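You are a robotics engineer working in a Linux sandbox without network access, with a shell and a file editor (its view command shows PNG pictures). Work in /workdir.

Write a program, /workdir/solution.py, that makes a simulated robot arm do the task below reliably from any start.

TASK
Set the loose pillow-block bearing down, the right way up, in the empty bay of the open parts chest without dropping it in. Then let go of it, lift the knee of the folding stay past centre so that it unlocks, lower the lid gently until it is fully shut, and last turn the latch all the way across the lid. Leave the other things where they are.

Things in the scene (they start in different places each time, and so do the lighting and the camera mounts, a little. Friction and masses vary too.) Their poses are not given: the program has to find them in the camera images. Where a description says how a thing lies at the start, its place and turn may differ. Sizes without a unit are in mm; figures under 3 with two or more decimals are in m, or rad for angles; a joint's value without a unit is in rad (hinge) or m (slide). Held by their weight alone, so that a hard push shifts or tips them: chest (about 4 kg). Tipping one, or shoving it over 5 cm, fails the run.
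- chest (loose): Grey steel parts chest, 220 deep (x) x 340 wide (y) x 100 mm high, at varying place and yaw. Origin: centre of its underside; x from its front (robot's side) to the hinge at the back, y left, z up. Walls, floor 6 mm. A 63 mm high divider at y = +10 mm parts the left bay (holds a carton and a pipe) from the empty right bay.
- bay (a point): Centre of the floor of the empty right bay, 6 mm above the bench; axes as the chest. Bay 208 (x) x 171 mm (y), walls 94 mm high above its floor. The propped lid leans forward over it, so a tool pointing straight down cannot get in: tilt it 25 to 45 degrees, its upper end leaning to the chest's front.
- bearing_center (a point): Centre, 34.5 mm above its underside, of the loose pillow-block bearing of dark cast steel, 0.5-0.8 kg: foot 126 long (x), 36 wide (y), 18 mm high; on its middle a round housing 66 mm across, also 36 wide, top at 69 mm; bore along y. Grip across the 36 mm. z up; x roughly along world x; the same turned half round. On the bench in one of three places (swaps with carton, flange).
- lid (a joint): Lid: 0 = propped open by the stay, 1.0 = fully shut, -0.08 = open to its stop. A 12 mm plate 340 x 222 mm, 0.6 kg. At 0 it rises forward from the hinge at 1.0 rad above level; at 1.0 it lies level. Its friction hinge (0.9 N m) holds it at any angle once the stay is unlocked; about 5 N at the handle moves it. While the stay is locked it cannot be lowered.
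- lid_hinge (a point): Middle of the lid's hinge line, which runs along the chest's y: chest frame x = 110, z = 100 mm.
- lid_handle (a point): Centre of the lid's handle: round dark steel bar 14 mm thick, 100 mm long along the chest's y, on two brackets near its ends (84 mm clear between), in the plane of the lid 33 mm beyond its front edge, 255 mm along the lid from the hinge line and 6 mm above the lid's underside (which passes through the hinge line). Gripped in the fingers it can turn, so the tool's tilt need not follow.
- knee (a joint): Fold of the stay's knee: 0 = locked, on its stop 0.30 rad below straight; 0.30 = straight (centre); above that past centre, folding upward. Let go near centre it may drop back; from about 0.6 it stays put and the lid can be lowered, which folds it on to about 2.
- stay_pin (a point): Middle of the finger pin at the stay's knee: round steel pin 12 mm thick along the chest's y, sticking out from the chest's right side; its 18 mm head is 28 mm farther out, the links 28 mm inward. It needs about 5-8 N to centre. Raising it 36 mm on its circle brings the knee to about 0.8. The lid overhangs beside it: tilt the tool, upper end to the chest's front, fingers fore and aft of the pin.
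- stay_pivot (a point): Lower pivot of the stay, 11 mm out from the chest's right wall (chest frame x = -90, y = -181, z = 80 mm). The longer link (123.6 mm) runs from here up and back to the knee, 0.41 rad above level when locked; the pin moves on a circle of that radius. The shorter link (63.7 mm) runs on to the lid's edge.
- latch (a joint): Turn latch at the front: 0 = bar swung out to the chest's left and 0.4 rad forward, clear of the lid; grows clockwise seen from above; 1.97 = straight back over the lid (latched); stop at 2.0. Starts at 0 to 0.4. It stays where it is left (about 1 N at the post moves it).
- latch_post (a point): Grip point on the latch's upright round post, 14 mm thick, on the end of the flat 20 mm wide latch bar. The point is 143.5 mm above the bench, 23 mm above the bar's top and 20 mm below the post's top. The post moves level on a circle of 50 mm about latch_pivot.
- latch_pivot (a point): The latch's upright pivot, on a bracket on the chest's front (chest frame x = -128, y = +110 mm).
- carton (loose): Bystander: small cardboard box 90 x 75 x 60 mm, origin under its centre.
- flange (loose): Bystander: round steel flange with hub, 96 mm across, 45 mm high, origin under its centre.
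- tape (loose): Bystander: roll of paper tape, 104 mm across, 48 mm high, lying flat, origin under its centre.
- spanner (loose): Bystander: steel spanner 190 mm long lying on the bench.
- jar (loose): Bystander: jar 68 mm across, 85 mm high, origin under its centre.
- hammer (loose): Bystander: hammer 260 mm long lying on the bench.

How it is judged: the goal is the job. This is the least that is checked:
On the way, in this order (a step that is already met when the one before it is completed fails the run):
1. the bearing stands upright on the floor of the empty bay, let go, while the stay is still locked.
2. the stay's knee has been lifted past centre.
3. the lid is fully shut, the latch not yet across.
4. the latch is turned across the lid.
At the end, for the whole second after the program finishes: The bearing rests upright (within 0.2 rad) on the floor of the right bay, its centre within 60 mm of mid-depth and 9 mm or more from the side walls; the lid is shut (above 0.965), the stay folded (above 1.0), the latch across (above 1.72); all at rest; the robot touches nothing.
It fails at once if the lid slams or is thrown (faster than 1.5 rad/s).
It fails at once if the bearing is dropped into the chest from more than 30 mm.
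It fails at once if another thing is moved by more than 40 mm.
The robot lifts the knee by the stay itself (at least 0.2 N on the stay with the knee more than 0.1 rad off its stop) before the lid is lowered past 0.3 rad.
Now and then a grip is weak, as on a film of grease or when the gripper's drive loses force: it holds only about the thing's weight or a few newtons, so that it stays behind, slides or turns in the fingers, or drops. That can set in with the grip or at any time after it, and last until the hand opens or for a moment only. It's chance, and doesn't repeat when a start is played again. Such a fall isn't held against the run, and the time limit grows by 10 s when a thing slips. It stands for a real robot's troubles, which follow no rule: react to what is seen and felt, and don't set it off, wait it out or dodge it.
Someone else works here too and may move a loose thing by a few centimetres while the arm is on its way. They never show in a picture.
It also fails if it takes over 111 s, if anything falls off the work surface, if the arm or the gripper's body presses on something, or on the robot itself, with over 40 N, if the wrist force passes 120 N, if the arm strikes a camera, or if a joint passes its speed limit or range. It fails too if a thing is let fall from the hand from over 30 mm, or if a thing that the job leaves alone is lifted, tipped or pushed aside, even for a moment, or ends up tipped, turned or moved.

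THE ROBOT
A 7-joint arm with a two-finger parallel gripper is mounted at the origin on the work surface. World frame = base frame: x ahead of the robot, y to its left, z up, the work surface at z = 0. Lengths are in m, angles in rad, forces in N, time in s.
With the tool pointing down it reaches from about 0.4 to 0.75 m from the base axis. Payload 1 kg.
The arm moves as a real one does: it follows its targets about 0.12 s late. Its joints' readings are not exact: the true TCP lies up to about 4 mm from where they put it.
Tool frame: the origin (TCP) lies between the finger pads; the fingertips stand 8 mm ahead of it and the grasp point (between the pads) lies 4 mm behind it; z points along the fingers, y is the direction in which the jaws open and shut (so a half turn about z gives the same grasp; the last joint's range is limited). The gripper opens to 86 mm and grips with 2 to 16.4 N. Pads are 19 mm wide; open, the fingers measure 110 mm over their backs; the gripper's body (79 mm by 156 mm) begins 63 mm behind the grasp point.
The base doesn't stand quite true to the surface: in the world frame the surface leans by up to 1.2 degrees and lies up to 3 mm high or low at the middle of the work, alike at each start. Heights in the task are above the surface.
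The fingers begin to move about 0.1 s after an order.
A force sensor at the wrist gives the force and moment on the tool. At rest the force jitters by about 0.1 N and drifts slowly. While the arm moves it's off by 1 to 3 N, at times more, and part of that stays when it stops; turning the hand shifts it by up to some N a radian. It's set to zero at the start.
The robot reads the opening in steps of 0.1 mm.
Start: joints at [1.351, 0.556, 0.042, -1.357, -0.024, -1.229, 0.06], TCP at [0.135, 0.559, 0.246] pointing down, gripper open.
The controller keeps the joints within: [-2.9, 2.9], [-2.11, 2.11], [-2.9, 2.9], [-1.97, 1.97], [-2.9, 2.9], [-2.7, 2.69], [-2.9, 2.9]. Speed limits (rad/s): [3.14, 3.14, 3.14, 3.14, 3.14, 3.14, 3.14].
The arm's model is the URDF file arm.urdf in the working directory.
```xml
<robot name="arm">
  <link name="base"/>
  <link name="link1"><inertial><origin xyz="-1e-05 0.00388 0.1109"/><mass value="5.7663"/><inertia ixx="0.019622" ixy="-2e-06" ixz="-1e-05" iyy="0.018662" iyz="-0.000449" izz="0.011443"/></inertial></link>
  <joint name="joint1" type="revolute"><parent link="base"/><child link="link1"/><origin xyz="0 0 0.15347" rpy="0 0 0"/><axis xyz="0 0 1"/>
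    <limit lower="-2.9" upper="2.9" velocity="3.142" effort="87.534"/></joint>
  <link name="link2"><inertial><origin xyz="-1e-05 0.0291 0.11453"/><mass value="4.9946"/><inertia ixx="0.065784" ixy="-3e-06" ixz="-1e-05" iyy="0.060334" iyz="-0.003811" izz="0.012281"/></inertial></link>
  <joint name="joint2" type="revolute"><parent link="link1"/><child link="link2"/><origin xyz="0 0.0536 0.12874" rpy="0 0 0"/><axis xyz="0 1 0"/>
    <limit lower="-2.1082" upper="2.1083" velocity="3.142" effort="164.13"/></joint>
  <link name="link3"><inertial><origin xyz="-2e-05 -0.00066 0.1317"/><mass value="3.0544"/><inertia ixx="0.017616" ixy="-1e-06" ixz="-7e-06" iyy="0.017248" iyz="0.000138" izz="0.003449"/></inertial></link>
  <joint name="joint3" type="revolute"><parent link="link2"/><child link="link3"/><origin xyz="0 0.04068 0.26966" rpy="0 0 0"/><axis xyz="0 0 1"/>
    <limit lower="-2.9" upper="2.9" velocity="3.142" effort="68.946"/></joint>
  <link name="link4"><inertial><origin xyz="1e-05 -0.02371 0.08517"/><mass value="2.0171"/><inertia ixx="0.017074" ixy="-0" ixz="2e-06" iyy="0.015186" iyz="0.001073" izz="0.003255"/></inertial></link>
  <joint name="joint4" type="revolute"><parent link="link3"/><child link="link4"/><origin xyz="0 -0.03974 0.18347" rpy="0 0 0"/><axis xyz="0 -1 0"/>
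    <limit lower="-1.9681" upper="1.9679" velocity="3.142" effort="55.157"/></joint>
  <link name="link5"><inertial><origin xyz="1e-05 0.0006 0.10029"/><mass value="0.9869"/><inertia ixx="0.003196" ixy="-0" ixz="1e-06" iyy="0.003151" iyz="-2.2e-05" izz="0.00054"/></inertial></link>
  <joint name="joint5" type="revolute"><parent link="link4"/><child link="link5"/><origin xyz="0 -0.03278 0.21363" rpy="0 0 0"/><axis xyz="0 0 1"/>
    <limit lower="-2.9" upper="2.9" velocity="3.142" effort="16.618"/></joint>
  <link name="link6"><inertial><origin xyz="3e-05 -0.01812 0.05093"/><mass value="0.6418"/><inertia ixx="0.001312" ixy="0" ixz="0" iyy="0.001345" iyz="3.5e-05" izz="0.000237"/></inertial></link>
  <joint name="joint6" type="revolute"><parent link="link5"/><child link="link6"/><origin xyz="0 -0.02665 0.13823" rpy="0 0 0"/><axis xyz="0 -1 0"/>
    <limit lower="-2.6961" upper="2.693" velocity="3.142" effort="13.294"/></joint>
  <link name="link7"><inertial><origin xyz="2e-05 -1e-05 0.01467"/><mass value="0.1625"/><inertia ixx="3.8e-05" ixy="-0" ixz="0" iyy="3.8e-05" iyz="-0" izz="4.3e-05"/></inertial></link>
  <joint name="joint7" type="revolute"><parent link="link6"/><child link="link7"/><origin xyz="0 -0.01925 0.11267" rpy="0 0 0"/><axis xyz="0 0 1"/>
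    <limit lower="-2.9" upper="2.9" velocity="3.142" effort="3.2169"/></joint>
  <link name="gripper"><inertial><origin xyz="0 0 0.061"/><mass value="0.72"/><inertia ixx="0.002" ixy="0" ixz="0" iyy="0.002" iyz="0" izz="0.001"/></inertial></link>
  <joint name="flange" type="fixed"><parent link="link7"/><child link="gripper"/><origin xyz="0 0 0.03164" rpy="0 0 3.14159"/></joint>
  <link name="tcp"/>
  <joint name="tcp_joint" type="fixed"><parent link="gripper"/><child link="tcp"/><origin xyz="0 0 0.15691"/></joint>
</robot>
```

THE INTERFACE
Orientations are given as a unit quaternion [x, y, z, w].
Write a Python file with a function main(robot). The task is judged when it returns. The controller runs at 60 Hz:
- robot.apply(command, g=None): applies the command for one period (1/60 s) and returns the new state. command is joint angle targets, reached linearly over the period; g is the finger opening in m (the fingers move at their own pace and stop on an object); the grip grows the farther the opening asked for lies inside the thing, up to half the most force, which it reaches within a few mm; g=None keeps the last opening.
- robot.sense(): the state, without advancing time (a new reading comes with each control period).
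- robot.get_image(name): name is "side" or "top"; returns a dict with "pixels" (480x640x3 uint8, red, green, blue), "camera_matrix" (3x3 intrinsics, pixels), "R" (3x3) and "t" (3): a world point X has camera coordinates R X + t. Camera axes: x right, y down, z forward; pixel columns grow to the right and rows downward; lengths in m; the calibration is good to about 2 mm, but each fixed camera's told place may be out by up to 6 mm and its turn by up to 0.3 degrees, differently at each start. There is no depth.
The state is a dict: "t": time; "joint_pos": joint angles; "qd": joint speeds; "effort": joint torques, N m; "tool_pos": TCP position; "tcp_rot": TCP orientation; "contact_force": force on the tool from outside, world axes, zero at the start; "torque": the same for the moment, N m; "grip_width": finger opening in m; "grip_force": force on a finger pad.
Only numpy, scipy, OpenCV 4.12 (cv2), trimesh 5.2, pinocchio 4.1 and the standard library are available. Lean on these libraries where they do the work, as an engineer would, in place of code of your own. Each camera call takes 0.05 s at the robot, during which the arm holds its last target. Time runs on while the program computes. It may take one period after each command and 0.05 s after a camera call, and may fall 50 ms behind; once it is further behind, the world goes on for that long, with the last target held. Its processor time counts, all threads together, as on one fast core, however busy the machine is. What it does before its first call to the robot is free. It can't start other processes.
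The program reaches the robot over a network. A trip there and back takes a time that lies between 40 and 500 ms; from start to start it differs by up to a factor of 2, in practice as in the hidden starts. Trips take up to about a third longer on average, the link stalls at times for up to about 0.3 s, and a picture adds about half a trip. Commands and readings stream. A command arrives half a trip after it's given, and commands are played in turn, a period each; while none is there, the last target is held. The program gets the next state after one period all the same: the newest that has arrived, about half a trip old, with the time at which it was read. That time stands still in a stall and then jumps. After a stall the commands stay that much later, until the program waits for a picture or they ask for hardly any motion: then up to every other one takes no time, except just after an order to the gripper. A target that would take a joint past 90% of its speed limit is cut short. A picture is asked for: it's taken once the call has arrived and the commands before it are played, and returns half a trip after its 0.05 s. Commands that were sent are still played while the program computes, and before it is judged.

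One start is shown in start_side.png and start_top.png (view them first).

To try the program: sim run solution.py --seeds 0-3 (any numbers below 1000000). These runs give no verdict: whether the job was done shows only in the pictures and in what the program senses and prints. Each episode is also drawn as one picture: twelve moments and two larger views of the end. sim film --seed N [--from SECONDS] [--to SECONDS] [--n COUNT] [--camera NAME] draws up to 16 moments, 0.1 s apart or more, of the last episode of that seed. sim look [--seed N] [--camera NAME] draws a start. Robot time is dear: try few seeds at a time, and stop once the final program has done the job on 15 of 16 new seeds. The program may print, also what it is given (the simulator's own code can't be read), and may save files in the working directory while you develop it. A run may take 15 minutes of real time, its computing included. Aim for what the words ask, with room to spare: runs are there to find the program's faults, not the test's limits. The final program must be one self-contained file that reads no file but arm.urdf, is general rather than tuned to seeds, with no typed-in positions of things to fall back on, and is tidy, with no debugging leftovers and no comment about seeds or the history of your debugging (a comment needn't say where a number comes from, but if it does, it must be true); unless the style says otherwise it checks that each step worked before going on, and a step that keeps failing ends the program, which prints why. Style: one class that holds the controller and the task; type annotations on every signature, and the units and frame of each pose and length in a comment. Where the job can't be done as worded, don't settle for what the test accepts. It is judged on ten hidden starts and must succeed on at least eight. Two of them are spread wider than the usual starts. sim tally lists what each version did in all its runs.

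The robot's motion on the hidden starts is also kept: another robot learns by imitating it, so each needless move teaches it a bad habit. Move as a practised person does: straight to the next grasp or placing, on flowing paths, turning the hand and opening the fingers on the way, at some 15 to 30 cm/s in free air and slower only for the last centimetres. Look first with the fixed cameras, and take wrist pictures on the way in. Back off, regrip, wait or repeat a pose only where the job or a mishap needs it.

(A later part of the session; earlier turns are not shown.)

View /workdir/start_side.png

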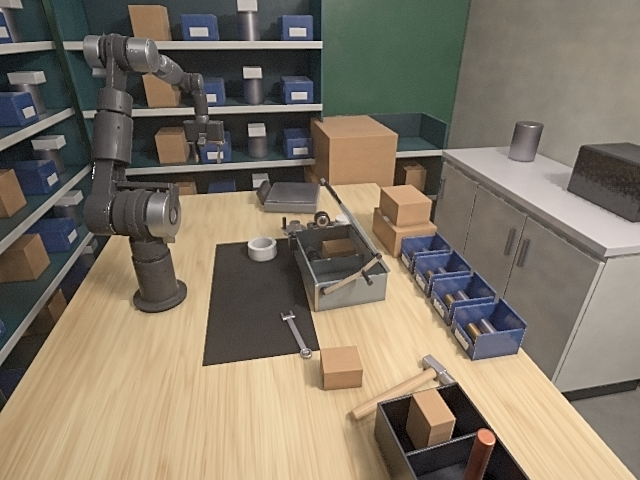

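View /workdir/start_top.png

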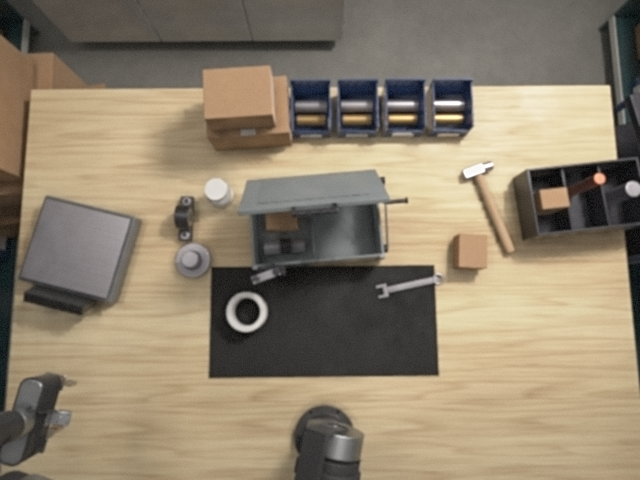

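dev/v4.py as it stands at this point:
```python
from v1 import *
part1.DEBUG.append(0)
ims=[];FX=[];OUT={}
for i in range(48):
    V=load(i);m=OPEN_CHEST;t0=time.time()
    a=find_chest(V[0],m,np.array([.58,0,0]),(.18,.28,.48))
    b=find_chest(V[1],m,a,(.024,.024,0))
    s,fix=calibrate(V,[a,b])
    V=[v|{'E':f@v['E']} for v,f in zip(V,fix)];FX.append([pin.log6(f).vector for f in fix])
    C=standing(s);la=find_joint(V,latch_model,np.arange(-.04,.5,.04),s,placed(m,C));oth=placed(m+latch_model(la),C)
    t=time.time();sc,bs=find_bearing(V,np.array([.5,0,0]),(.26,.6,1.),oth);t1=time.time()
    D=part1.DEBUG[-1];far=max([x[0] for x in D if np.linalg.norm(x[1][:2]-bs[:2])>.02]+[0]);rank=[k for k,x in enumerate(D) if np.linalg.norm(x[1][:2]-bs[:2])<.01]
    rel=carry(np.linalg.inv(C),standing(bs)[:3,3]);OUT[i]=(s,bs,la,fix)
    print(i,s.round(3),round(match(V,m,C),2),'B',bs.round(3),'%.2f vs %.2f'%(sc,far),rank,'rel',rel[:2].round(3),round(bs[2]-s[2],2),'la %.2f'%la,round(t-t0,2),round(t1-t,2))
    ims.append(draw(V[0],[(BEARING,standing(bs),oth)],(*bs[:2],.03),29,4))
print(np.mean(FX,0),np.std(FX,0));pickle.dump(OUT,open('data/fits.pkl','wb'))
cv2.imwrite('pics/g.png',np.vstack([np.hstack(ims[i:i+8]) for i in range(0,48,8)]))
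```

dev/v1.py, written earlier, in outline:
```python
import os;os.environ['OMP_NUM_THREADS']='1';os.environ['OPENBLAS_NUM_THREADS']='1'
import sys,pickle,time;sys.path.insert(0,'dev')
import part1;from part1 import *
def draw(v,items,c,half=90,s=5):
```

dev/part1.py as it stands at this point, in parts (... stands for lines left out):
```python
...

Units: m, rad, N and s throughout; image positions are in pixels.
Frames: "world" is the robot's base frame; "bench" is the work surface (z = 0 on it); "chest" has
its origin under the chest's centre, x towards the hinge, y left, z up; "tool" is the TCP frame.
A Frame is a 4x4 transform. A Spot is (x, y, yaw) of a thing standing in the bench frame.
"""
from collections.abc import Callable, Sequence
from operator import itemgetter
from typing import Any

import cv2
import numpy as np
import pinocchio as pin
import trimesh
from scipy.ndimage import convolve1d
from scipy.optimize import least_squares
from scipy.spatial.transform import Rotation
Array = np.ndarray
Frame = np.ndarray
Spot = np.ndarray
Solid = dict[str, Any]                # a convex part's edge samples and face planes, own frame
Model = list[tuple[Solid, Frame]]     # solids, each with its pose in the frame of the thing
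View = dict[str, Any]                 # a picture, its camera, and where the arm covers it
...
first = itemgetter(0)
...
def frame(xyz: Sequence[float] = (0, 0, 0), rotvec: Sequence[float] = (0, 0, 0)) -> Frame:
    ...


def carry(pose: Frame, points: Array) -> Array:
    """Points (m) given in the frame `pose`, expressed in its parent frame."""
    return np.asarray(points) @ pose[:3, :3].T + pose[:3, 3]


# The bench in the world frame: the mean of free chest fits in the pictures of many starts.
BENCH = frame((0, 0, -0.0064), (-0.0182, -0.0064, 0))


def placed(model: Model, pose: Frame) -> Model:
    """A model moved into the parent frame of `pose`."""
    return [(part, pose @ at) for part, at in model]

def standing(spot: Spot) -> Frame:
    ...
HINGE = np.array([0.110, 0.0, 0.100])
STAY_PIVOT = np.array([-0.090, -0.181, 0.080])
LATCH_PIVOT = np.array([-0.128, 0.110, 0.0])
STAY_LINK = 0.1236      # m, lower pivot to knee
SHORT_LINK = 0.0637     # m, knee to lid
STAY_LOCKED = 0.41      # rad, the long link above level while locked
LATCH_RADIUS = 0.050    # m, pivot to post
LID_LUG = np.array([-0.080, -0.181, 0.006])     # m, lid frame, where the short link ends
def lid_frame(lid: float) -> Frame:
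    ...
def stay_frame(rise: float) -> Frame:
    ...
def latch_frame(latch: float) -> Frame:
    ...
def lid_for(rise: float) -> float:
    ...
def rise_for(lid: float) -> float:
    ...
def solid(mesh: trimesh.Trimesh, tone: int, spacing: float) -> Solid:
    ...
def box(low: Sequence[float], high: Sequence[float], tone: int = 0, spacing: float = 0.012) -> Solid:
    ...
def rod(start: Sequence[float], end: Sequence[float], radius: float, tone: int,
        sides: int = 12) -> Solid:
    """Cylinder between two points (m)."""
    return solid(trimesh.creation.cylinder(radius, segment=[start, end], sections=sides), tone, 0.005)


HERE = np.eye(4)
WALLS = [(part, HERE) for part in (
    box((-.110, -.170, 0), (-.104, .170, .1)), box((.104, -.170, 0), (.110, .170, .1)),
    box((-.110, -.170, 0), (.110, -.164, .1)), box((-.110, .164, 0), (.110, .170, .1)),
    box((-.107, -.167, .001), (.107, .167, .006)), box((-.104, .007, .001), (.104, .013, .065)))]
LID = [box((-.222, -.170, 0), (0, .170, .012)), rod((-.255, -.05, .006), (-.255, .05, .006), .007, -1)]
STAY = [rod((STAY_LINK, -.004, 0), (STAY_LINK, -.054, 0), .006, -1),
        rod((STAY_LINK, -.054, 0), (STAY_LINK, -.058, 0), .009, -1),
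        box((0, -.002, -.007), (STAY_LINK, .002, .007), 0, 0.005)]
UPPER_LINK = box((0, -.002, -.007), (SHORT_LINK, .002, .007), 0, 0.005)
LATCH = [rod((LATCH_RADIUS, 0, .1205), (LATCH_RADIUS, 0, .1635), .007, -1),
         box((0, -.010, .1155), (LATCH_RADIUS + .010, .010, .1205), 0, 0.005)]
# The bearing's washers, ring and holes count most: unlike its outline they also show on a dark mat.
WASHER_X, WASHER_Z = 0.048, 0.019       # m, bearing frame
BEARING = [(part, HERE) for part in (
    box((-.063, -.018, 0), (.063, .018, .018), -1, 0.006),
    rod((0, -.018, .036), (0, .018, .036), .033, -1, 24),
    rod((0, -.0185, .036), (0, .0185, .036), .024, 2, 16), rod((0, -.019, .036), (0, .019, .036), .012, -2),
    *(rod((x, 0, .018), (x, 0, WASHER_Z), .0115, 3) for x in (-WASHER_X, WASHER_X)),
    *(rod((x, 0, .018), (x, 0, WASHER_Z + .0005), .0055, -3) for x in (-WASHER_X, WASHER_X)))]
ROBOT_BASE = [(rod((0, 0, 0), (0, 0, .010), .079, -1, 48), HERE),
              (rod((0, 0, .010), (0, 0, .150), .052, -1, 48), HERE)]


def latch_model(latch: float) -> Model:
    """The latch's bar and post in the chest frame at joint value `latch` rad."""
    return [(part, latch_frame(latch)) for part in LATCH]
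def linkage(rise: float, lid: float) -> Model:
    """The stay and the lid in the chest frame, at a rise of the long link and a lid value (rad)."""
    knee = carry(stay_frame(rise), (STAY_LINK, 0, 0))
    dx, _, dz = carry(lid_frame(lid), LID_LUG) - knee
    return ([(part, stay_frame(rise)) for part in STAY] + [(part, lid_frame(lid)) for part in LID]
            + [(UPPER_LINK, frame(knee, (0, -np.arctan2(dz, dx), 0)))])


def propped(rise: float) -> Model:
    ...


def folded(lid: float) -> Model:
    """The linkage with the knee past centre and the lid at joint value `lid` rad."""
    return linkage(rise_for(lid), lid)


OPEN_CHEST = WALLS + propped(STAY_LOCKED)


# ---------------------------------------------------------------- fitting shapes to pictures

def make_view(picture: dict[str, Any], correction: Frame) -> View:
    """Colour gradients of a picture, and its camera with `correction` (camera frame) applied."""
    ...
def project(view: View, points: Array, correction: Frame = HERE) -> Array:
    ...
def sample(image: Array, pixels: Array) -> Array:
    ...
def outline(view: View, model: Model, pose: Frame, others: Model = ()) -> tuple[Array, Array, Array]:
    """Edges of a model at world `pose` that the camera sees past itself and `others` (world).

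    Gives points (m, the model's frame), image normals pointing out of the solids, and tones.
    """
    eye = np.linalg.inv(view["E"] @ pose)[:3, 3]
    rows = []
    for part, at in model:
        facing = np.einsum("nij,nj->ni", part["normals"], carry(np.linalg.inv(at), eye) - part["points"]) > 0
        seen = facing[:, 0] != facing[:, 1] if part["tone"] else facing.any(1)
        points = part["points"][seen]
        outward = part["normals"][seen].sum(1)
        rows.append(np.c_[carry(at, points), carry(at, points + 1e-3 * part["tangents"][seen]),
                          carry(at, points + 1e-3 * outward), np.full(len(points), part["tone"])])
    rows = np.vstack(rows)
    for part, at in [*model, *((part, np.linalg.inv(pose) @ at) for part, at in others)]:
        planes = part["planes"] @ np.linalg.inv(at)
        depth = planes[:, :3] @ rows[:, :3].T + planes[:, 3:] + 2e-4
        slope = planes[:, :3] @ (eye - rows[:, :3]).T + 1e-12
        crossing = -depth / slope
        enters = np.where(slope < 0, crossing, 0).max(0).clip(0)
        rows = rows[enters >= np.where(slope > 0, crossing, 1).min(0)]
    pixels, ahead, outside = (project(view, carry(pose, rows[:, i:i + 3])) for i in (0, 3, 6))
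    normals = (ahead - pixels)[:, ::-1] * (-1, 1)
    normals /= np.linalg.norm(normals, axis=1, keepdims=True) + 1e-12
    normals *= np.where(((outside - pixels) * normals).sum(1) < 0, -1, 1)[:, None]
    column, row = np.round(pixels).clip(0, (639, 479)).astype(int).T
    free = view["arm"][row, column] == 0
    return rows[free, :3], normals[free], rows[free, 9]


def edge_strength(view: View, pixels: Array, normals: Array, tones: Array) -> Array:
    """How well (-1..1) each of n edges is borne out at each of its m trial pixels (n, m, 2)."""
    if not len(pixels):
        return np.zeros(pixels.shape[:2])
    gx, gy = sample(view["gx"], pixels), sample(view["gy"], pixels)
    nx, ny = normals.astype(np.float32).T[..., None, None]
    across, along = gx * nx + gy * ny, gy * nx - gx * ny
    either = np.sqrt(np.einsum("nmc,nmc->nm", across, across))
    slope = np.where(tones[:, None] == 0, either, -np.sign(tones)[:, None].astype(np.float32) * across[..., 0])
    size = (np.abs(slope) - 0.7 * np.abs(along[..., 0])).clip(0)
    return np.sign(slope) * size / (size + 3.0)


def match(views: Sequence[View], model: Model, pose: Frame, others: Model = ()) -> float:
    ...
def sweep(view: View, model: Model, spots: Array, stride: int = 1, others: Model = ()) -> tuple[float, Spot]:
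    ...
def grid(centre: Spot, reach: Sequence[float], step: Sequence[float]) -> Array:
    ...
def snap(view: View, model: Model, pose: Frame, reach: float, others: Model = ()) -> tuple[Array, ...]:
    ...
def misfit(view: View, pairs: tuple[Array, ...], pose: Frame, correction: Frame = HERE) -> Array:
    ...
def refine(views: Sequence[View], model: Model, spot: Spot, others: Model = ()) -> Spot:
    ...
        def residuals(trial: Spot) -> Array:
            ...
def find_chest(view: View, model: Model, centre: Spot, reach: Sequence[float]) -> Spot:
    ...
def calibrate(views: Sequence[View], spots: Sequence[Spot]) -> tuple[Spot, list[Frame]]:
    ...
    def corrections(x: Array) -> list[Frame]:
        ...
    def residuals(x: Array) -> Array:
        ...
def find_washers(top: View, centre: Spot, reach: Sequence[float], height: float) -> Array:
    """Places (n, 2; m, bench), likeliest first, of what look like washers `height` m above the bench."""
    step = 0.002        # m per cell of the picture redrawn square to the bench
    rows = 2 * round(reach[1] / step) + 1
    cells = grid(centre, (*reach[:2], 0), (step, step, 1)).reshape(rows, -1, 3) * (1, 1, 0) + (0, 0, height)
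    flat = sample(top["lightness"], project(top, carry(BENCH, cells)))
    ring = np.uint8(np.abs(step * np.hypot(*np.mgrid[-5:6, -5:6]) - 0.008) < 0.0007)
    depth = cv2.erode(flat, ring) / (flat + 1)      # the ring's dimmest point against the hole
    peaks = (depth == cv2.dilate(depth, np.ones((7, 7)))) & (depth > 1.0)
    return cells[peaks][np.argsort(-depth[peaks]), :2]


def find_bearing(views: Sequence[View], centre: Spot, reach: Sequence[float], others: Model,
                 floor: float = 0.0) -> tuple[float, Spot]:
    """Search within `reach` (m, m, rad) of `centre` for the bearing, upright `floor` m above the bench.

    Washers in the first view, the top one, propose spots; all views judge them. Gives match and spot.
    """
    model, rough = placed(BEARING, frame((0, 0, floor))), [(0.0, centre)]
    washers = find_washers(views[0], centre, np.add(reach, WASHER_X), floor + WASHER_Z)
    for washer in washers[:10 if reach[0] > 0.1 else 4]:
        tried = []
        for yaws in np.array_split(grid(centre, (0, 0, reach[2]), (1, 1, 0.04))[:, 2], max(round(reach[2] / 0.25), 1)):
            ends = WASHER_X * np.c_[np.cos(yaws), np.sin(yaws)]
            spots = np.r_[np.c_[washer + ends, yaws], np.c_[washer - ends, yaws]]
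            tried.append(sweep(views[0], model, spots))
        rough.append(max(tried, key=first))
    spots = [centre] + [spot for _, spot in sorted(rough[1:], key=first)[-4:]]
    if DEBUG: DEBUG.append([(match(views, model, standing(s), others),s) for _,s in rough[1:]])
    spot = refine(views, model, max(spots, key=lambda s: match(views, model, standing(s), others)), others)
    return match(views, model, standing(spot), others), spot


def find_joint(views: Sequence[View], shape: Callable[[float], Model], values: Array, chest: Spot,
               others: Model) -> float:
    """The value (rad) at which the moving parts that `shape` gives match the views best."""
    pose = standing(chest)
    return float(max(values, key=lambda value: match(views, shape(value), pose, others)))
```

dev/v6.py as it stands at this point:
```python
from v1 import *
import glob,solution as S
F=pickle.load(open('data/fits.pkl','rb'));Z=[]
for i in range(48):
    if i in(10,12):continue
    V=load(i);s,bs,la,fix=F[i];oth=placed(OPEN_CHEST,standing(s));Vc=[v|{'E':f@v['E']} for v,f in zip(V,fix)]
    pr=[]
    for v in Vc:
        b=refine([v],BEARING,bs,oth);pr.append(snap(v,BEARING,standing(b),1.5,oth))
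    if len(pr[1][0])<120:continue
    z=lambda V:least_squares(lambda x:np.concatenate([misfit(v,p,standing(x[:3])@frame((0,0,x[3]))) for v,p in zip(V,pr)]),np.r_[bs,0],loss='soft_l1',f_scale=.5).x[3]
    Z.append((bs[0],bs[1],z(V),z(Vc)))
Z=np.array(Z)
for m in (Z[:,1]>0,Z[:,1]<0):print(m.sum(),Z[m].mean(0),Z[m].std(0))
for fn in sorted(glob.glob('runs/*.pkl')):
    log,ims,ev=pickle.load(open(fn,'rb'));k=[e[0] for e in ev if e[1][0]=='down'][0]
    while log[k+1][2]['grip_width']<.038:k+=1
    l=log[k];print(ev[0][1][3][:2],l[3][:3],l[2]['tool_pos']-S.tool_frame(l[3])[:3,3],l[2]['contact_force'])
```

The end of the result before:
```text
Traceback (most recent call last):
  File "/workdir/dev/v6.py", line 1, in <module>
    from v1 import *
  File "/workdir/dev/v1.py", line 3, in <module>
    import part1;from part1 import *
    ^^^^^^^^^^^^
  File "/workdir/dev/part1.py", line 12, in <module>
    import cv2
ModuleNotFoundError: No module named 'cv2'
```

```bash
cd /workdir; sed -i '1a sys.path.insert(0,".")' dev/v6.py; python dev/v6.py
```

```text
21 [0.4585 0.3711 0.0014 0.0013] [0.0693 0.0641 0.007  0.0013]
18 [ 0.4689 -0.3433 -0.0035 -0.0023] [0.0661 0.0528 0.0045 0.001 ]
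[ 0.5259 -0.3219] [ 0.5584 -0.1078  0.055 ] [ 0.0029 -0.0019  0.0041] [-0.3335 -2.7004  1.5398]
[0.537  0.4575] [ 0.5957 -0.097   0.055 ] [ 0.0013 -0.0006  0.0015] [ 2.2789 -3.9548  0.4731]
[0.4899 0.4704] [0.5849 0.0646 0.056 ] [ 0.0013 -0.0002  0.0018] [0.7752 0.6376 1.0731]
[ 0.4421 -0.2811] [ 0.5628 -0.1146  0.056 ] [ 0.0043 -0.0008  0.0065] [-3.8189  1.1504 12.6401]
[ 0.5254 -0.322 ] [ 0.5578 -0.1082  0.056 ] [ 0.0027 -0.0015  0.0036] [ 0.6141 -0.8855  5.0594]
[0.5079 0.2972] [ 0.5098 -0.0684  0.056 ] [ 0.0008 -0.0001  0.0012] [-1.1712  3.1823 -1.8743]
[0.4828 0.2933] [ 0.5857 -0.0883  0.056 ] [0.001  0.0002 0.0011] [-0.0636  1.0978 -1.2159]
[0.4128 0.4051] [ 0.5302 -0.011   0.056 ] [ 0.0009 -0.0007  0.0015] [0.4581 1.6462 0.0779]
[0.5104 0.3255] [ 0.5965 -0.0269  0.056 ] [ 0.001  -0.0004  0.0014] [ 0.8705 -0.3237  0.4165]
[0.4562 0.2997] [ 0.609  -0.0204  0.056 ] [0.0014 0.0003 0.0017] [-0.3506  2.0683 -0.4988]
[ 0.3381 -0.3489] [ 0.5591 -0.0984  0.056 ] [ 0.0032 -0.0003  0.0043] [-1.2412  1.0732  7.1506]
```

```bash
cd /workdir; python - <<'E'
p=open('dev/part1.py').read()
a=p.index('    ring = np.uint8');b=p.index('def find_bearing')
p=p[:a]+'''    radii = step * np.hypot(*np.mgrid[-8:9, -8:9])
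    circles = [np.float32(np.abs(radii - radius) < 0.0011) for radius in (0.008, 0.014)]
    ring, beyond = (cv2.filter2D(flat, -1, circle / circle.sum()) for circle in circles)
    uneven = cv2.morphologyEx(flat, cv2.MORPH_GRADIENT, np.uint8(np.abs(radii - 0.008) < 0.0007))
    alike = (ring - flat).clip(0) * (ring - beyond).clip(0) / (uneven + 5) ** 2
    peaks = (alike == cv2.dilate(alike, np.ones((7, 7)))) & (alike > 0)
    return cells[peaks][np.argsort(-alike[peaks]), :2]


'''+p[b:]
p=p.replace('of what look like washers','of even, bright rings')
p=p.replace("# The bench in the world frame: the mean of free chest fits in the pictures of many starts.\nBENCH = frame((0, 0, -0.0064), (-0.0182, -0.0064, 0))","# The bench in the world frame, measured from the heights at which things are seen to stand on it.\nBENCH = frame((0, 0, -0.0075), (-0.0138, -0.0085, 0))")
p=p.replace("rod((0, 0, 0), (0, 0, .010), .079","rod((0, 0, -.003), (0, 0, .007), .079").replace("rod((0, 0, .010), (0, 0, .150)","rod((0, 0, .007), (0, 0, .147)")
p=p.replace("washers[:10 if reach[0] > 0.1 else 4]","washers[:6]")
open('dev/part1.py','w').write(p)
v=open('dev/v6.py').read().replace("    if i in(10,12):continue\n","");v=v[:v.index('for fn in')]+"print(np.linalg.lstsq(np.c_[np.ones(len(Z)),Z[:,:2]-(.5,0)],Z[:,2:])[0])";open('dev/v6.py','w').write(v)
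E
python dev/v4.py | cut -c1-150; python dev/v6.py
```

View /workdir/pics/g.png

```text
0 [ 0.591 -0.027 -0.044] 0.61 B [ 0.537  0.456 -0.036] 0.47 vs 0.16 [0, 1] rel [-0.076  0.48 ] 0.01 la 0.08 0.74 0.2
1 [ 0.589 -0.009  0.136] 0.6 B [ 0.511  0.363 -0.301] 0.47 vs 0.11 [0, 1] rel [-0.027  0.379] -0.44 la 0.28 0.4 0.19
2 [ 0.59  -0.095 -0.124] 0.59 B [ 0.543  0.429 -0.36 ] 0.53 vs 0.11 [0, 1] rel [-0.111  0.515] -0.24 la 0.32 0.64 0.28
3 [ 0.549 -0.038  0.023] 0.59 B [ 0.527 -0.323  0.04 ] 0.56 vs 0.11 [0, 1] rel [-0.029 -0.285] 0.02 la 0.36 0.56 0.21
4 [ 0.612 -0.038 -0.128] 0.61 B [ 0.495  0.389 -0.44 ] 0.45 vs 0.08 [0, 1] rel [-0.171  0.408] -0.31 la 0.24 0.74 0.25
5 [ 0.582  0.136 -0.065] 0.61 B [ 0.49   0.469 -0.2  ] 0.44 vs 0.12 [0, 1] rel [-0.114  0.327] -0.13 la 0.20 0.48 0.22
6 [ 0.554 -0.128 -0.042] 0.6 B [0.581 0.352 0.413] 0.46 vs 0.13 [0, 1] rel [0.007 0.481] 0.46 la 0.36 0.68 0.2
7 [ 0.562 -0.044 -0.084] 0.56 B [ 0.443 -0.282  0.46 ] 0.42 vs 0.09 [0, 1] rel [-0.098 -0.247] 0.54 la 0.28 0.62 0.18
8 [ 0.512  0.002 -0.136] 0.58 B [ 0.508  0.297 -0.358] 0.45 vs 0.13 [0, 1] rel [-0.044  0.291] -0.22 la 0.36 0.57 0.15
9 [ 0.589  0.063 -0.083] 0.6 B [ 0.524 -0.331 -0.181] 0.59 vs 0.12 [0, 1] rel [-0.032 -0.398] -0.1 la 0.04 0.61 0.23
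10 [ 0.609 -0.052 -0.106] 0.59 B [0.48  0.371 0.01 ] 0.38 vs 0.12 [0, 2] rel [-0.173  0.407] 0.12 la 0.08 0.52 0.21
11 [ 0.598 -0.049 -0.138] 0.6 B [ 0.449 -0.275  0.045] 0.47 vs 0.11 [0, 1] rel [-0.116 -0.244] 0.18 la 0.20 0.63 0.22
12 [ 0.568 -0.006 -0.095] 0.61 B [0.418 0.191 1.051] 0.20 vs 0.16 [1] rel [-0.168  0.182] 1.15 la 0.08 0.61 0.2
13 [ 0.528  0.059 -0.075] 0.6 B [ 0.413  0.404 -0.283] 0.53 vs 0.11 [0, 1] rel [-0.14   0.335] -0.21 la 0.20 0.47 0.2
14 [ 0.568 -0.02   0.123] 0.55 B [ 0.484  0.292 -0.147] 0.46 vs 0.12 [0, 1] rel [-0.045  0.32 ] -0.27 la 0.48 0.62 0.24
15 [ 0.599  0.043 -0.14 ] 0.6 B [ 0.511  0.325 -0.155] 0.41 vs 0.13 [0, 1] rel [-0.127  0.266] -0.02 la 0.12 0.5 0.14
16 [ 0.605  0.051 -0.041] 0.6 B [ 0.457  0.3   -0.164] 0.41 vs 0.16 [0, 3] rel [-0.158  0.243] -0.12 la 0.32 0.57 0.22
17 [ 0.555 -0.027 -0.039] 0.57 B [ 0.339 -0.349  0.279] 0.55 vs 0.13 [0, 1] rel [-0.203 -0.33 ] 0.32 la 0.08 0.77 0.14
18 [0.576 0.069 0.067] 0.6 B [ 0.454 -0.344  0.347] 0.53 vs 0.12 [0, 1] rel [-0.15  -0.403] 0.28 la 0.28 0.55 0.12
19 [ 0.606  0.046 -0.13 ] 0.6 B [0.344 0.417 0.244] 0.45 vs 0.13 [0, 1] rel [-0.308  0.335] 0.37 la 0.32 0.66 0.19
20 [ 0.576 -0.087  0.01 ] 0.59 B [0.565 0.312 0.503] 0.47 vs 0.13 [0, 1] rel [-0.007  0.399] 0.49 la 0.24 0.59 0.19
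21 [ 0.566  0.106 -0.117] 0.56 B [ 0.519 -0.357 -0.281] 0.57 vs 0.16 [0, 1] rel [ 0.008 -0.466] -0.16 la 0.28 0.61 0.19
22 [0.566 0.058 0.046] 0.55 B [ 0.538 -0.251  0.236] 0.53 vs 0.12 [0, 1] rel [-0.043 -0.307] 0.19 la 0.04 0.56 0.19
23 [ 0.579  0.065 -0.117] 0.6 B [ 0.367 -0.44  -0.486] 0.57 vs 0.12 [0, 1] rel [-0.151 -0.526] -0.37 la 0.32 0.71 0.22
24 [0.529 0.025 0.003] 0.59 B [ 0.371  0.276 -0.531] 0.39 vs 0.12 [0, 1] rel [-0.157  0.251] -0.53 la 0.36 0.51 0.26
25 [ 0.599 -0.087 -0.042] 0.59 B [0.422 0.399 0.571] 0.47 vs 0.14 [0, 1] rel [-0.197  0.478] 0.61 la 0.28 0.57 0.24
26 [ 0.569 -0.051 -0.063] 0.61 B [ 0.466  0.344 -0.491] 0.44 vs 0.14 [0, 1] rel [-0.127  0.388] -0.43 la 0.20 0.56 0.22
27 [ 0.556 -0.036 -0.048] 0.6 B [0.486 0.215 0.025] 0.41 vs 0.10 [0, 1] rel [-0.081  0.247] 0.07 la 0.12 0.66 0.2
28 [ 0.542  0.126 -0.136] 0.6 B [ 0.575 -0.343  0.526] 0.59 vs 0.16 [0, 1] rel [ 0.096 -0.461] 0.66 la 0.08 0.61 0.17
29 [ 0.522 -0.008 -0.066] 0.55 B [ 0.505 -0.414  0.225] 0.56 vs 0.15 [0, 1] rel [ 0.01  -0.406] 0.29 la 0.28 0.54 0.2
30 [ 0.591 -0.035 -0.026] 0.62 B [ 0.398 -0.391  0.095] 0.67 vs 0.18 [0, 1] rel [-0.184 -0.361] 0.12 la 0.28 0.46 0.13
31 [ 0.559 -0.024 -0.008] 0.62 B [ 0.432 -0.396 -0.645] 0.58 vs 0.16 [0, 1] rel [-0.124 -0.373] -0.64 la 0.20 0.44 0.23
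32 [ 0.542  0.004 -0.054] 0.57 B [0.594 0.316 0.034] 0.52 vs 0.13 [0, 1] rel [0.035 0.314] 0.09 la 0.36 0.51 0.22
33 [ 0.572 -0.071 -0.077] 0.59 B [ 0.481 -0.309 -0.082] 0.48 vs 0.16 [0] rel [-0.073 -0.244] -0.01 la 0.24 0.36 0.13
34 [ 0.544 -0.005  0.047] 0.6 B [0.413 0.441 0.81 ] 0.37 vs 0.09 [0, 1] rel [-0.111  0.451] 0.76 la 0.16 0.35 0.12
35 [ 0.595 -0.094  0.133] 0.6 B [0.37  0.392 0.232] 0.45 vs 0.07 [0, 1] rel [-0.158  0.512] 0.1 la 0.16 0.36 0.12
36 [ 0.567  0.158 -0.022] 0.58 B [0.561 0.416 0.482] 0.45 vs 0.10 [0, 3] rel [-0.011  0.258] 0.5 la 0.16 0.35 0.12
37 [0.574 0.016 0.109] 0.57 B [ 0.499 -0.407  0.15 ] 0.54 vs 0.09 [0, 1] rel [-0.12  -0.413] 0.04 la 0.00 0.41 0.13
38 [ 0.588 -0.146  0.039] 0.59 B [ 0.468  0.278 -0.031] 0.42 vs 0.18 [0, 1] rel [-0.103  0.428] -0.07 la 0.12 0.37 0.13
39 [ 0.592 -0.044 -0.056] 0.58 B [ 0.519  0.435 -0.3  ] 0.48 vs 0.15 [0, 2] rel [-0.1    0.475] -0.24 la 0.32 0.48 0.19
40 [ 0.534 -0.027 -0.134] 0.59 B [0.464 0.422 0.015] 0.50 vs 0.11 [0, 1] rel [-0.13   0.435] 0.15 la 0.16 0.6 0.21
41 [0.534 0.115 0.093] 0.56 B [ 0.384 -0.283  0.326] 0.38 vs 0.18 [0, 1] rel [-0.186 -0.383] 0.23 la 0.00 0.4 0.21
42 [ 0.597 -0.081  0.059] 0.59 B [0.473 0.322 0.41 ] 0.39 vs 0.13 [0, 1] rel [-0.1   0.41] 0.35 la 0.12 0.57 0.2
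43 [ 0.594 -0.037  0.104] 0.62 B [ 0.347  0.34  -0.357] 0.44 vs 0.11 [0, 1] rel [-0.206  0.4  ] -0.46 la 0.20 0.61 0.13
44 [ 0.571 -0.051  0.138] 0.58 B [ 0.566 -0.387  0.151] 0.53 vs 0.13 [0, 1] rel [-0.051 -0.332] 0.01 la 0.16 0.74 0.26
45 [0.567 0.044 0.093] 0.57 B [0.385 0.237 0.4  ] 0.36 vs 0.20 [1] rel [-0.163  0.209] 0.31 la 0.32 0.6 0.13
46 [0.535 0.06  0.039] 0.57 B [ 0.462  0.31  -0.06 ] 0.34 vs 0.19 [0, 5] rel [-0.063  0.252] -0.1 la 0.40 0.39 0.14
47 [ 0.597  0.106 -0.073] 0.61 B [ 0.461 -0.296  0.598] 0.53 vs 0.13 [0, 1] rel [-0.107 -0.41 ] 0.67 la 0.32 0.65 0.14
[[-0.001   0.0005 -0.0003  0.0002  0.0003  0.    ]
 [-0.0012 -0.0026 -0.0003 -0.0012  0.0003 -0.0022]] [[0.0023 0.0042 0.0024 0.0025 0.0013 0.002 ]
 [0.0025 0.0027 0.0026 0.001  0.0015 0.0021]]
22 [ 0.4565  0.3577  0.0003 -0.0007] [0.0679 0.0689 0.007  0.0013]
18 [ 0.4701 -0.3433 -0.0019 -0.0015] [0.0661 0.0527 0.0044 0.0009]
[[-0.0004 -0.001 ]
 [ 0.0123  0.0029]
 [ 0.0035  0.0012]]
```

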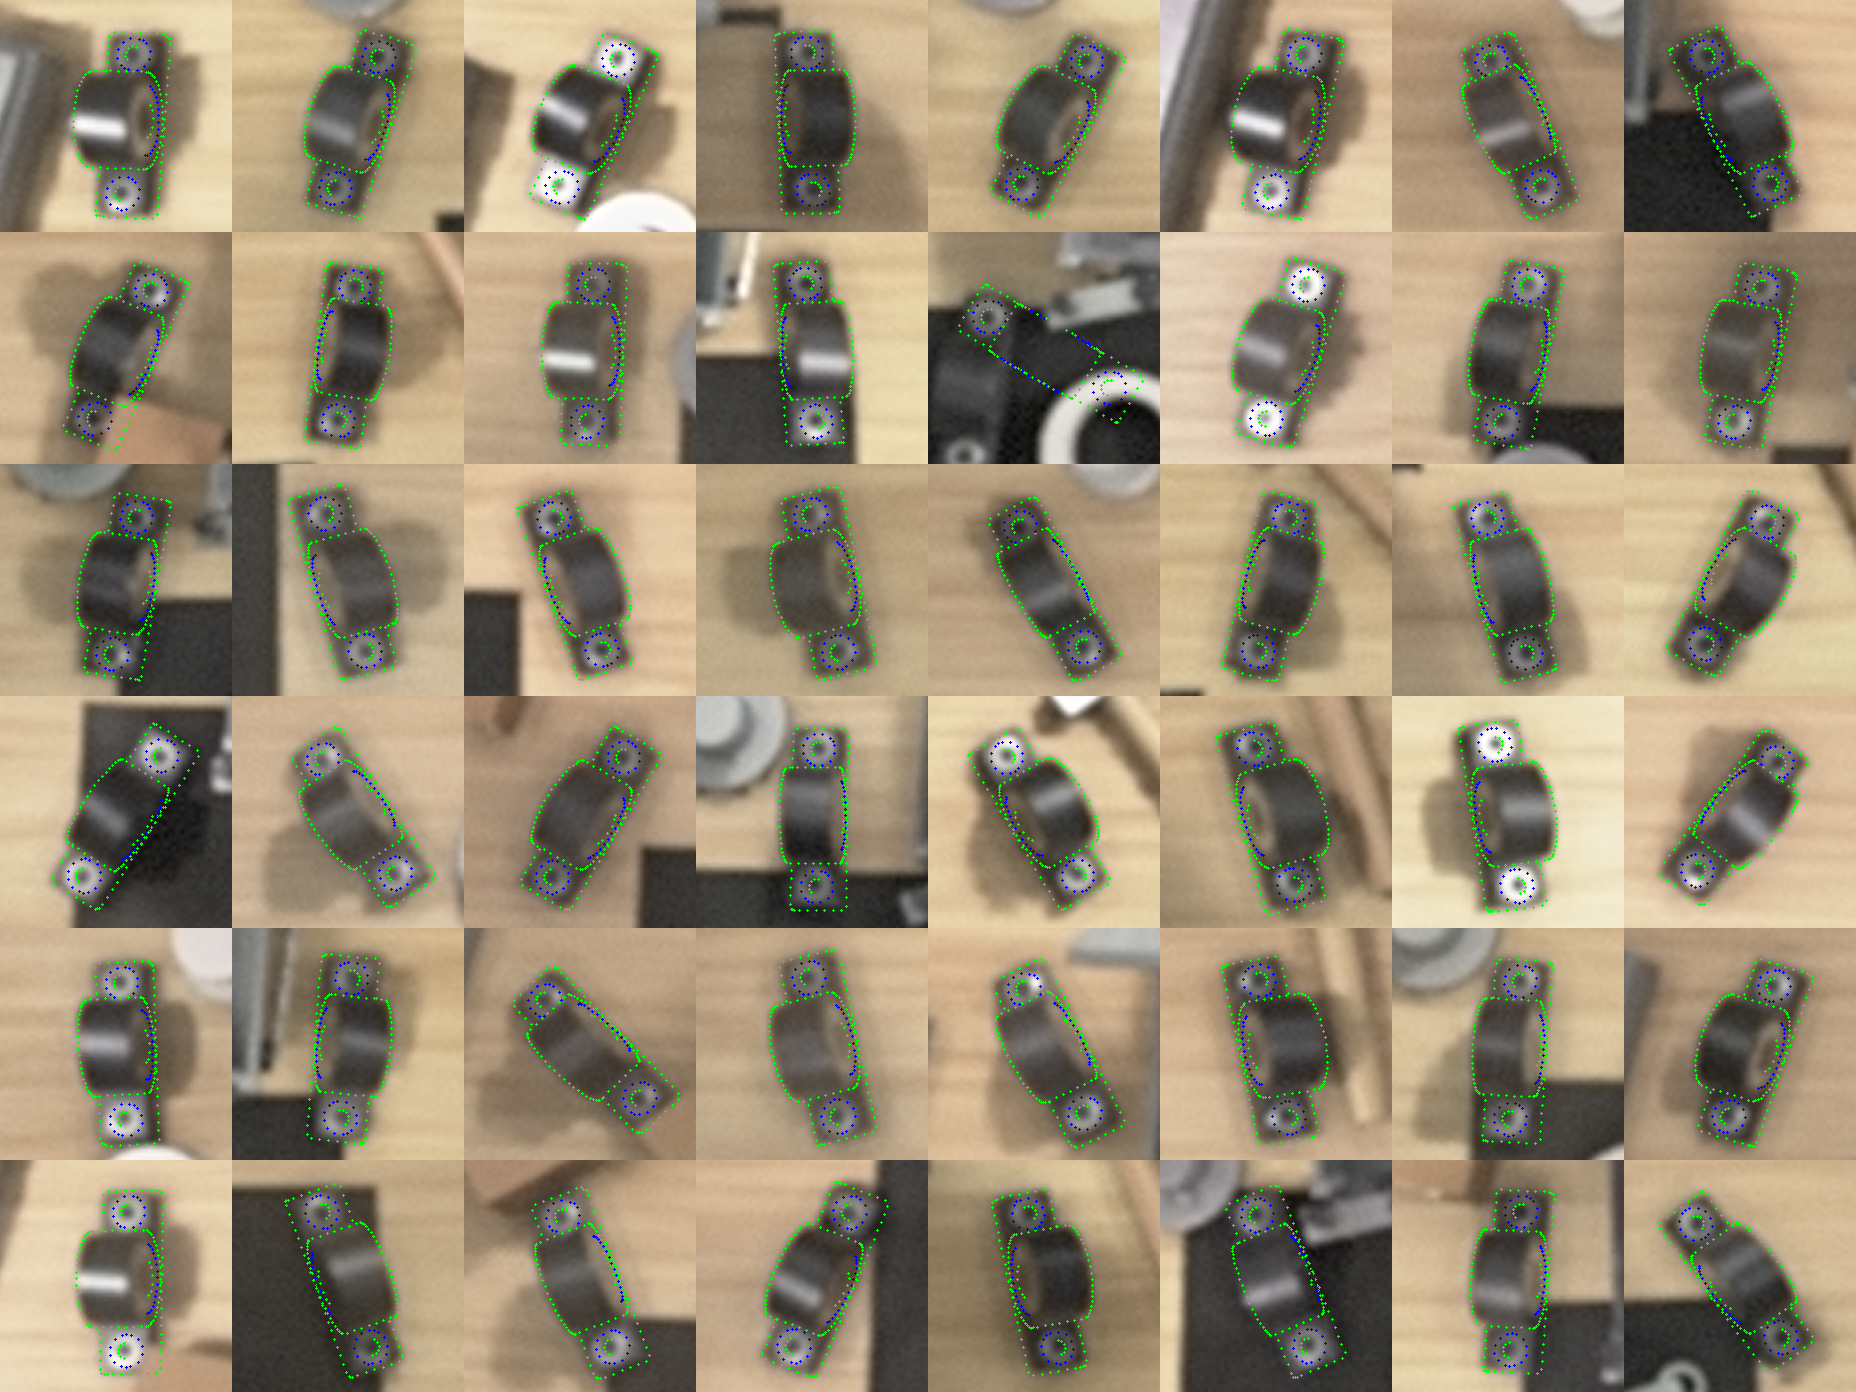

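```bash
cd /workdir; cat > dev/v7.py <<'E'
from v1 import *
F=pickle.load(open('data/fits.pkl','rb'));R={}
for i in range(48):
    V=load(i);s,bs,la,fix=F[i]
    a=find_chest(V[0],OPEN_CHEST,np.array([.58,0,0]),(.18,.28,.48));b=find_chest(V[1],OPEN_CHEST,a,(.024,.024,0))
    if abs(a[2]-b[2])>.01:print(i,a,b,s,match(V[:1],OPEN_CHEST,standing(a)),match(V[1:],OPEN_CHEST,standing(b)))
    for j,(v,f) in enumerate(zip(V,fix)):
        v=v|{'E':f@v['E']};P,q,n,w=snap(v,OPEN_CHEST,standing(s),2);r=((q-project(v,carry(standing(s),P)))*n).sum(1)
        for p,rr,nn,ww in zip(P,r,n,w):
            if ww>.25:R.setdefault((j,*p.round(4)),[]).append(rr*nn)
V=load(0);s,_,_,fix=F[0];o=[]
for j in (0,1):
    v=V[j]|{'E':fix[j]@V[j]['E']};im=cv2.resize(v['px'][:,:,::-1],None,fx=6,fy=6,interpolation=cv2.INTER_CUBIC)
    for k,r in R.items():
        if k[0]==j and len(r)>15:
            u=(project(v,carry(standing(s),k[1:]))+.5)*6;cv2.line(im,tuple(u.astype(int)),tuple((u+np.median(r,0)*30).astype(int)),(0,0,255),1);cv2.circle(im,tuple(u.astype(int)),2,(0,255,0),-1)
    c=(project(v,carry(standing(s),(0,-.03,.12)))*6).astype(int);o.append(im[c[1]-450:c[1]+450,c[0]-500:c[0]+500])
cv2.imwrite('pics/g.png',np.hstack(o))
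E
python dev/v7.py
```

View /workdir/pics/g.png

```text
14 [ 0.5617 -0.0172  0.1448] [ 0.567  -0.0227  0.1115] [ 0.5677 -0.0204  0.1229] 0.49578078349104704 0.5786289745860086
16 [ 0.6011  0.0467 -0.0441] [ 0.606   0.0511 -0.0334] [ 0.6049  0.0506 -0.0414] 0.5285315263280074 0.6439561210057703
21 [ 0.5718  0.1127 -0.1082] [ 0.5636  0.1014 -0.1232] [ 0.566   0.106  -0.1169] 0.45922810977605066 0.6367245833636073
27 [ 0.5526 -0.0395 -0.0206] [ 0.5575 -0.0363 -0.0589] [ 0.5558 -0.0359 -0.0484] 0.5028639528827767 0.6662606581340964
29 [ 0.5176 -0.0056 -0.0424] [ 0.525  -0.0056 -0.0747] [ 0.5219 -0.0076 -0.0663] 0.4983982686152302 0.5855651110294275
34 [ 0.5433 -0.0118  0.0539] [0.5486 0.0002 0.0436] [ 0.5443 -0.0048  0.0469] 0.5188277574148602 0.6496288134924663
36 [ 0.56    0.1555 -0.0006] [ 0.5661  0.1634 -0.0343] [ 0.5666  0.1577 -0.0218] 0.47838490519293203 0.6586701303858661
47 [ 0.6007  0.1111 -0.0674] [ 0.5939  0.1029 -0.0785] [ 0.5968  0.1055 -0.0725] 0.49207149001170536 0.6894420570245495
```

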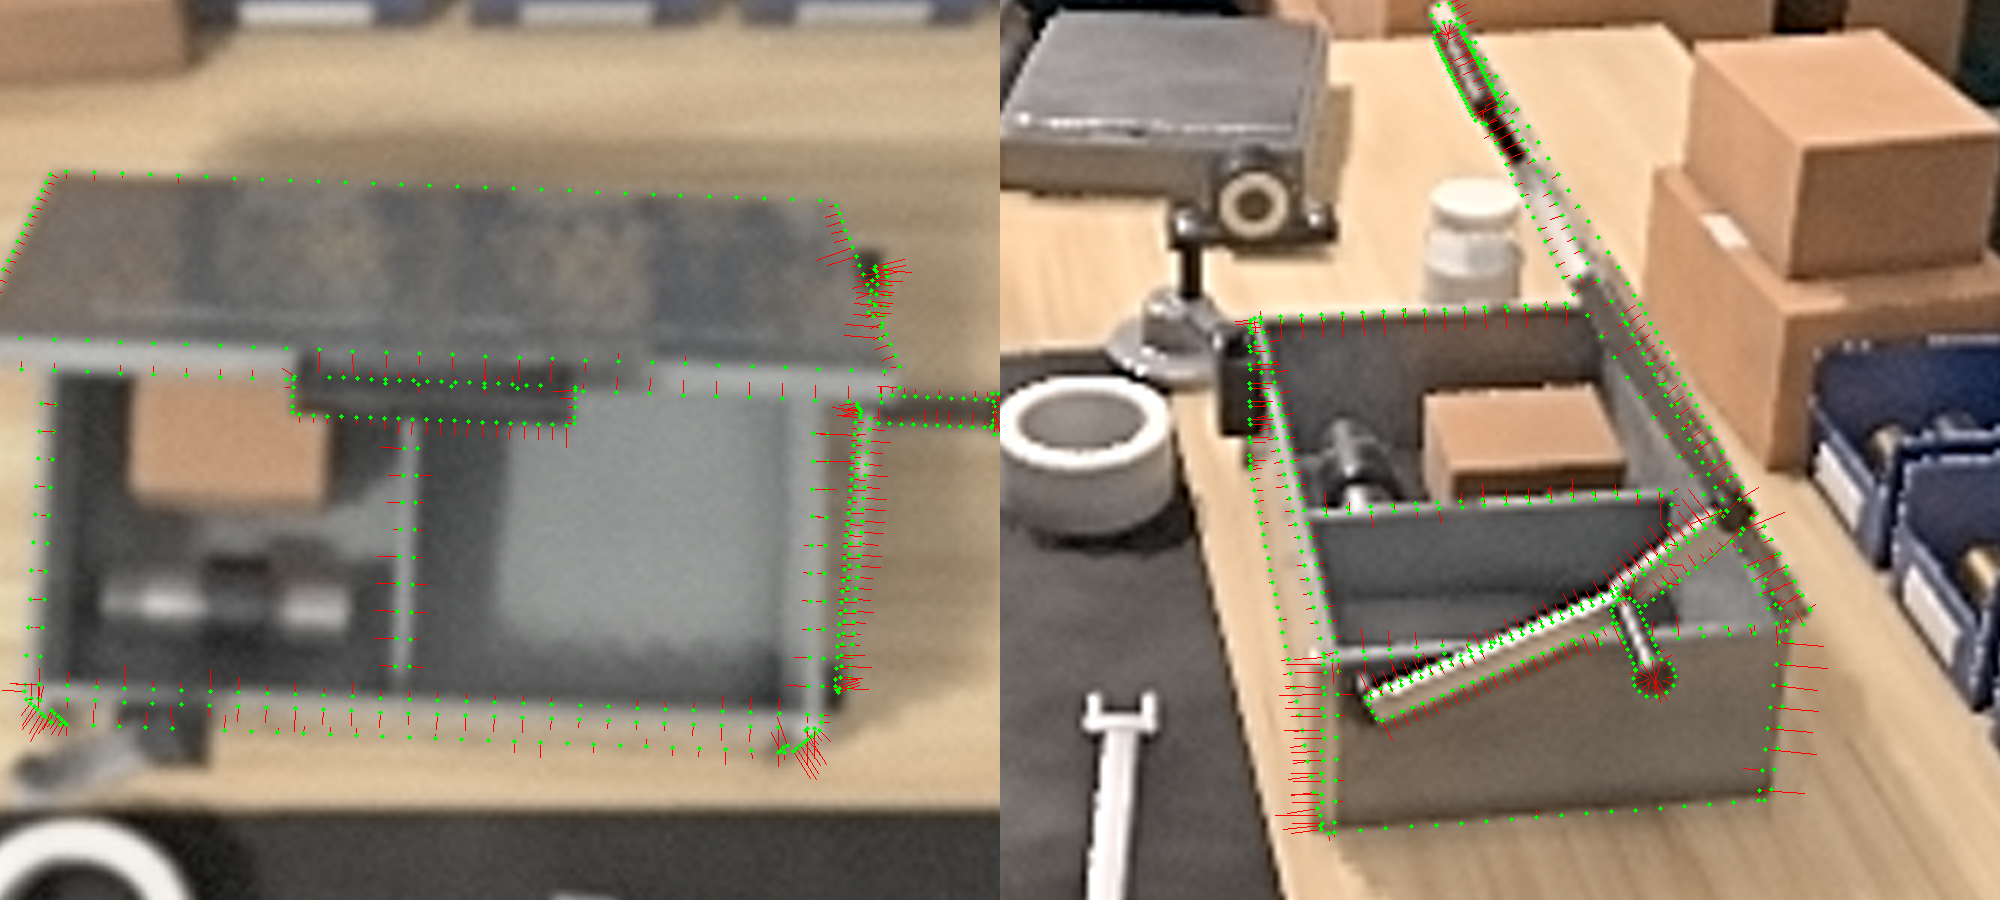

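```bash
cd /workdir; python - <<'E'
p=open('dev/part1.py').read()
p=p.replace('''STAY = [rod((STAY_LINK, -.004, 0), (STAY_LINK, -.054, 0), .006, -1),
        rod((STAY_LINK, -.054, 0), (STAY_LINK, -.058, 0), .009, -1),
        box((0, -.002, -.007), (STAY_LINK, .002, .007), 0, 0.005)]
UPPER_LINK = box((0, -.002, -.007), (SHORT_LINK, .002, .007), 0, 0.005)''','''PIN = [rod((STAY_LINK, -.004, 0), (STAY_LINK, -.054, 0), .006, -1),
       rod((STAY_LINK, -.054, 0), (STAY_LINK, -.058, 0), .008, -1)]
LOWER_LINK = box((0, -.002, -.007), (STAY_LINK, .002, .007), 0, 0.006)
UPPER_LINK = box((0, -.002, -.007), (SHORT_LINK, .002, .007), 0, 0.006)''')
p=p.replace("for part in STAY] + [(part, lid_frame(lid)) for part in LID]","for part in (*PIN, LOWER_LINK)] + [(part, lid_frame(lid)) for part in LID]")
p=p.replace("OPEN_CHEST = WALLS + propped(STAY_LOCKED)","# For finding the chest. The thin links are left out: their edges are too close together to tell apart.\nOPEN_CHEST = WALLS + [(part, at) for part, at in propped(STAY_LOCKED) if part is not LOWER_LINK and part is not UPPER_LINK]")
p=p.replace('''        facing = np.einsum("nij,nj->ni", part["normals"], carry(np.linalg.inv(at), eye) - part["points"]) > 0
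        seen = facing[:, 0] != facing[:, 1] if part["tone"] else facing.any(1)
''','''        sight = carry(np.linalg.inv(at), eye) - part["points"]
        facing = np.einsum("nij,nj->ni", part["normals"], sight) > 0
        end_on = np.abs((part["tangents"] * sight).sum(1)) > 0.95 * np.linalg.norm(sight, axis=1)
        seen = (facing[:, 0] != facing[:, 1] if part["tone"] else facing.any(1)) & ~end_on
''')
a=p.index('    model, rough = placed(BEARING');b=p.index('def find_joint')
p=p[:a]+'''    model = placed(BEARING, frame((0, 0, floor)))
    washers = find_washers(views[0], centre, np.add(reach, WASHER_X), floor + WASHER_Z)[:8]
    spots = [centre]
    for one, other in combinations(washers, 2):
        if abs(np.linalg.norm(one - other) - 2 * WASHER_X) < 0.008:
            dx, dy = one - other
            spots.append(np.r_[(one + other) / 2, np.arctan(dy / (dx + 1e-9))])
    turns = np.array_split(grid(centre, (0, 0, reach[2]), (1, 1, 0.04))[:, 2], max(round(reach[2] / 0.25), 1))
    for washer in washers[:3]:      # its mate may be hidden
        for end in (-WASHER_X, WASHER_X):
            spots.append(max((sweep(views[0], model, np.c_[washer + end * np.c_[np.cos(yaws), np.sin(yaws)], yaws])
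                              for yaws in turns), key=first)[1])
    if DEBUG: DEBUG.append([(match(views, model, standing(s), others),s) for s in spots])
    spot = refine(views, model, max(spots, key=lambda s: match(views, model, standing(s), others)), others)
    return match(views, model, standing(spot), others), spot


'''+p[b:]
p=p.replace("from operator","from itertools import combinations\nfrom operator")
p=p.replace("    return np.sign(slope) * size / (size + 3.0)","    against = np.where(np.abs(tones) > 1, -1.0, 0.0)[:, None]     # only marks count against a fit\n    return np.where(slope > 0, 1.0, against) * size / (size + 3.0)")
open('dev/part1.py','w').write(p)
E
python dev/v4.py | cut -c1-150 | awk '{print}' | grep -E "^(7|10|11|12|14|24|27|29|34|36|41|45|46) |\[\[|^ \["; python dev/v7.py; python dev/v6.py;  python dev/v4.py | grep -o "vs 0.[0-9]*" | sort | tail -3
```

```text
7 [ 0.562 -0.044 -0.083] 0.59 B [ 0.444 -0.282  0.46 ] 0.46 vs 0.28 [1, 4, 5] rel [-0.098 -0.247] 0.54 la 0.28 0.6 0.21
10 [ 0.609 -0.052 -0.107] 0.58 B [0.481 0.371 0.011] 0.38 vs 0.17 [1, 3, 8] rel [-0.173  0.407] 0.12 la 0.08 0.43 0.22
11 [ 0.598 -0.049 -0.138] 0.58 B [ 0.449 -0.275  0.042] 0.49 vs 0.26 [1, 2, 5] rel [-0.116 -0.245] 0.18 la 0.16 0.48 0.26
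12 [ 0.569 -0.005 -0.094] 0.61 B [ 0.394  0.239 -0.125] 0.33 vs 0.25 [1, 3, 4] rel [-0.197  0.226] -0.03 la 0.08 0.53 0.28
14 [ 0.571 -0.019  0.111] 0.55 B [ 0.483  0.293 -0.144] 0.44 vs 0.20 [1, 3, 4] rel [-0.053  0.32 ] -0.25 la 0.36 0.49 0.27
24 [0.53  0.025 0.004] 0.61 B [ 0.372  0.277 -0.526] 0.42 vs 0.21 [1, 4, 5] rel [-0.157  0.252] -0.53 la 0.36 0.38 0.24
27 [ 0.559 -0.036 -0.055] 0.6 B [0.486 0.215 0.024] 0.43 vs 0.23 [1, 3, 4] rel [-0.086  0.247] 0.08 la 0.00 0.34 0.15
29 [ 0.526 -0.006 -0.071] 0.58 B [ 0.508 -0.414  0.238] 0.57 vs 0.20 [1, 2, 5] rel [ 0.011 -0.407] 0.31 la 0.20 0.5 0.24
34 [ 0.545 -0.005  0.047] 0.59 B [0.413 0.441 0.81 ] 0.38 vs 0.16 [1, 3, 6] rel [-0.111  0.451] 0.76 la 0.20 0.5 0.22
36 [ 0.571  0.159 -0.032] 0.59 B [0.56  0.418 0.486] 0.46 vs 0.24 [1, 3, 4] rel [-0.02   0.258] 0.52 la 0.04 0.29 0.25
41 [0.534 0.116 0.095] 0.56 B [ 0.384 -0.283  0.332] 0.41 vs 0.22 [1, 3, 4] rel [-0.187 -0.383] 0.24 la 0.04 0.43 0.23
45 [0.567 0.045 0.094] 0.58 B [0.386 0.237 0.396] 0.41 vs 0.26 [1, 4, 7] rel [-0.163  0.209] 0.3 la 0.28 0.5 0.33
46 [0.536 0.061 0.039] 0.58 B [ 0.463  0.311 -0.064] 0.34 vs 0.21 [1, 3] rel [-0.063  0.253] -0.1 la 0.40 0.47 0.28
[[-0.0005  0.0002  0.0014 -0.0003 -0.0001  0.0003]
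 [-0.0011 -0.0014  0.0007 -0.0007  0.     -0.0013]] [[0.0022 0.0027 0.0023 0.0016 0.0012 0.0012]
 [0.0022 0.0023 0.0023 0.0012 0.0015 0.0019]]
23 [ 0.4572  0.3648  0.0003 -0.0005] [0.0676 0.0667 0.0068 0.0013]
18 [ 0.4706 -0.3433 -0.0019 -0.0006] [0.0664 0.0527 0.0044 0.0007]
[[-0.0003 -0.0004]
 [ 0.0146  0.0046]
 [ 0.0037  0.0003]]
vs 0.26
vs 0.28
vs 0.30
```

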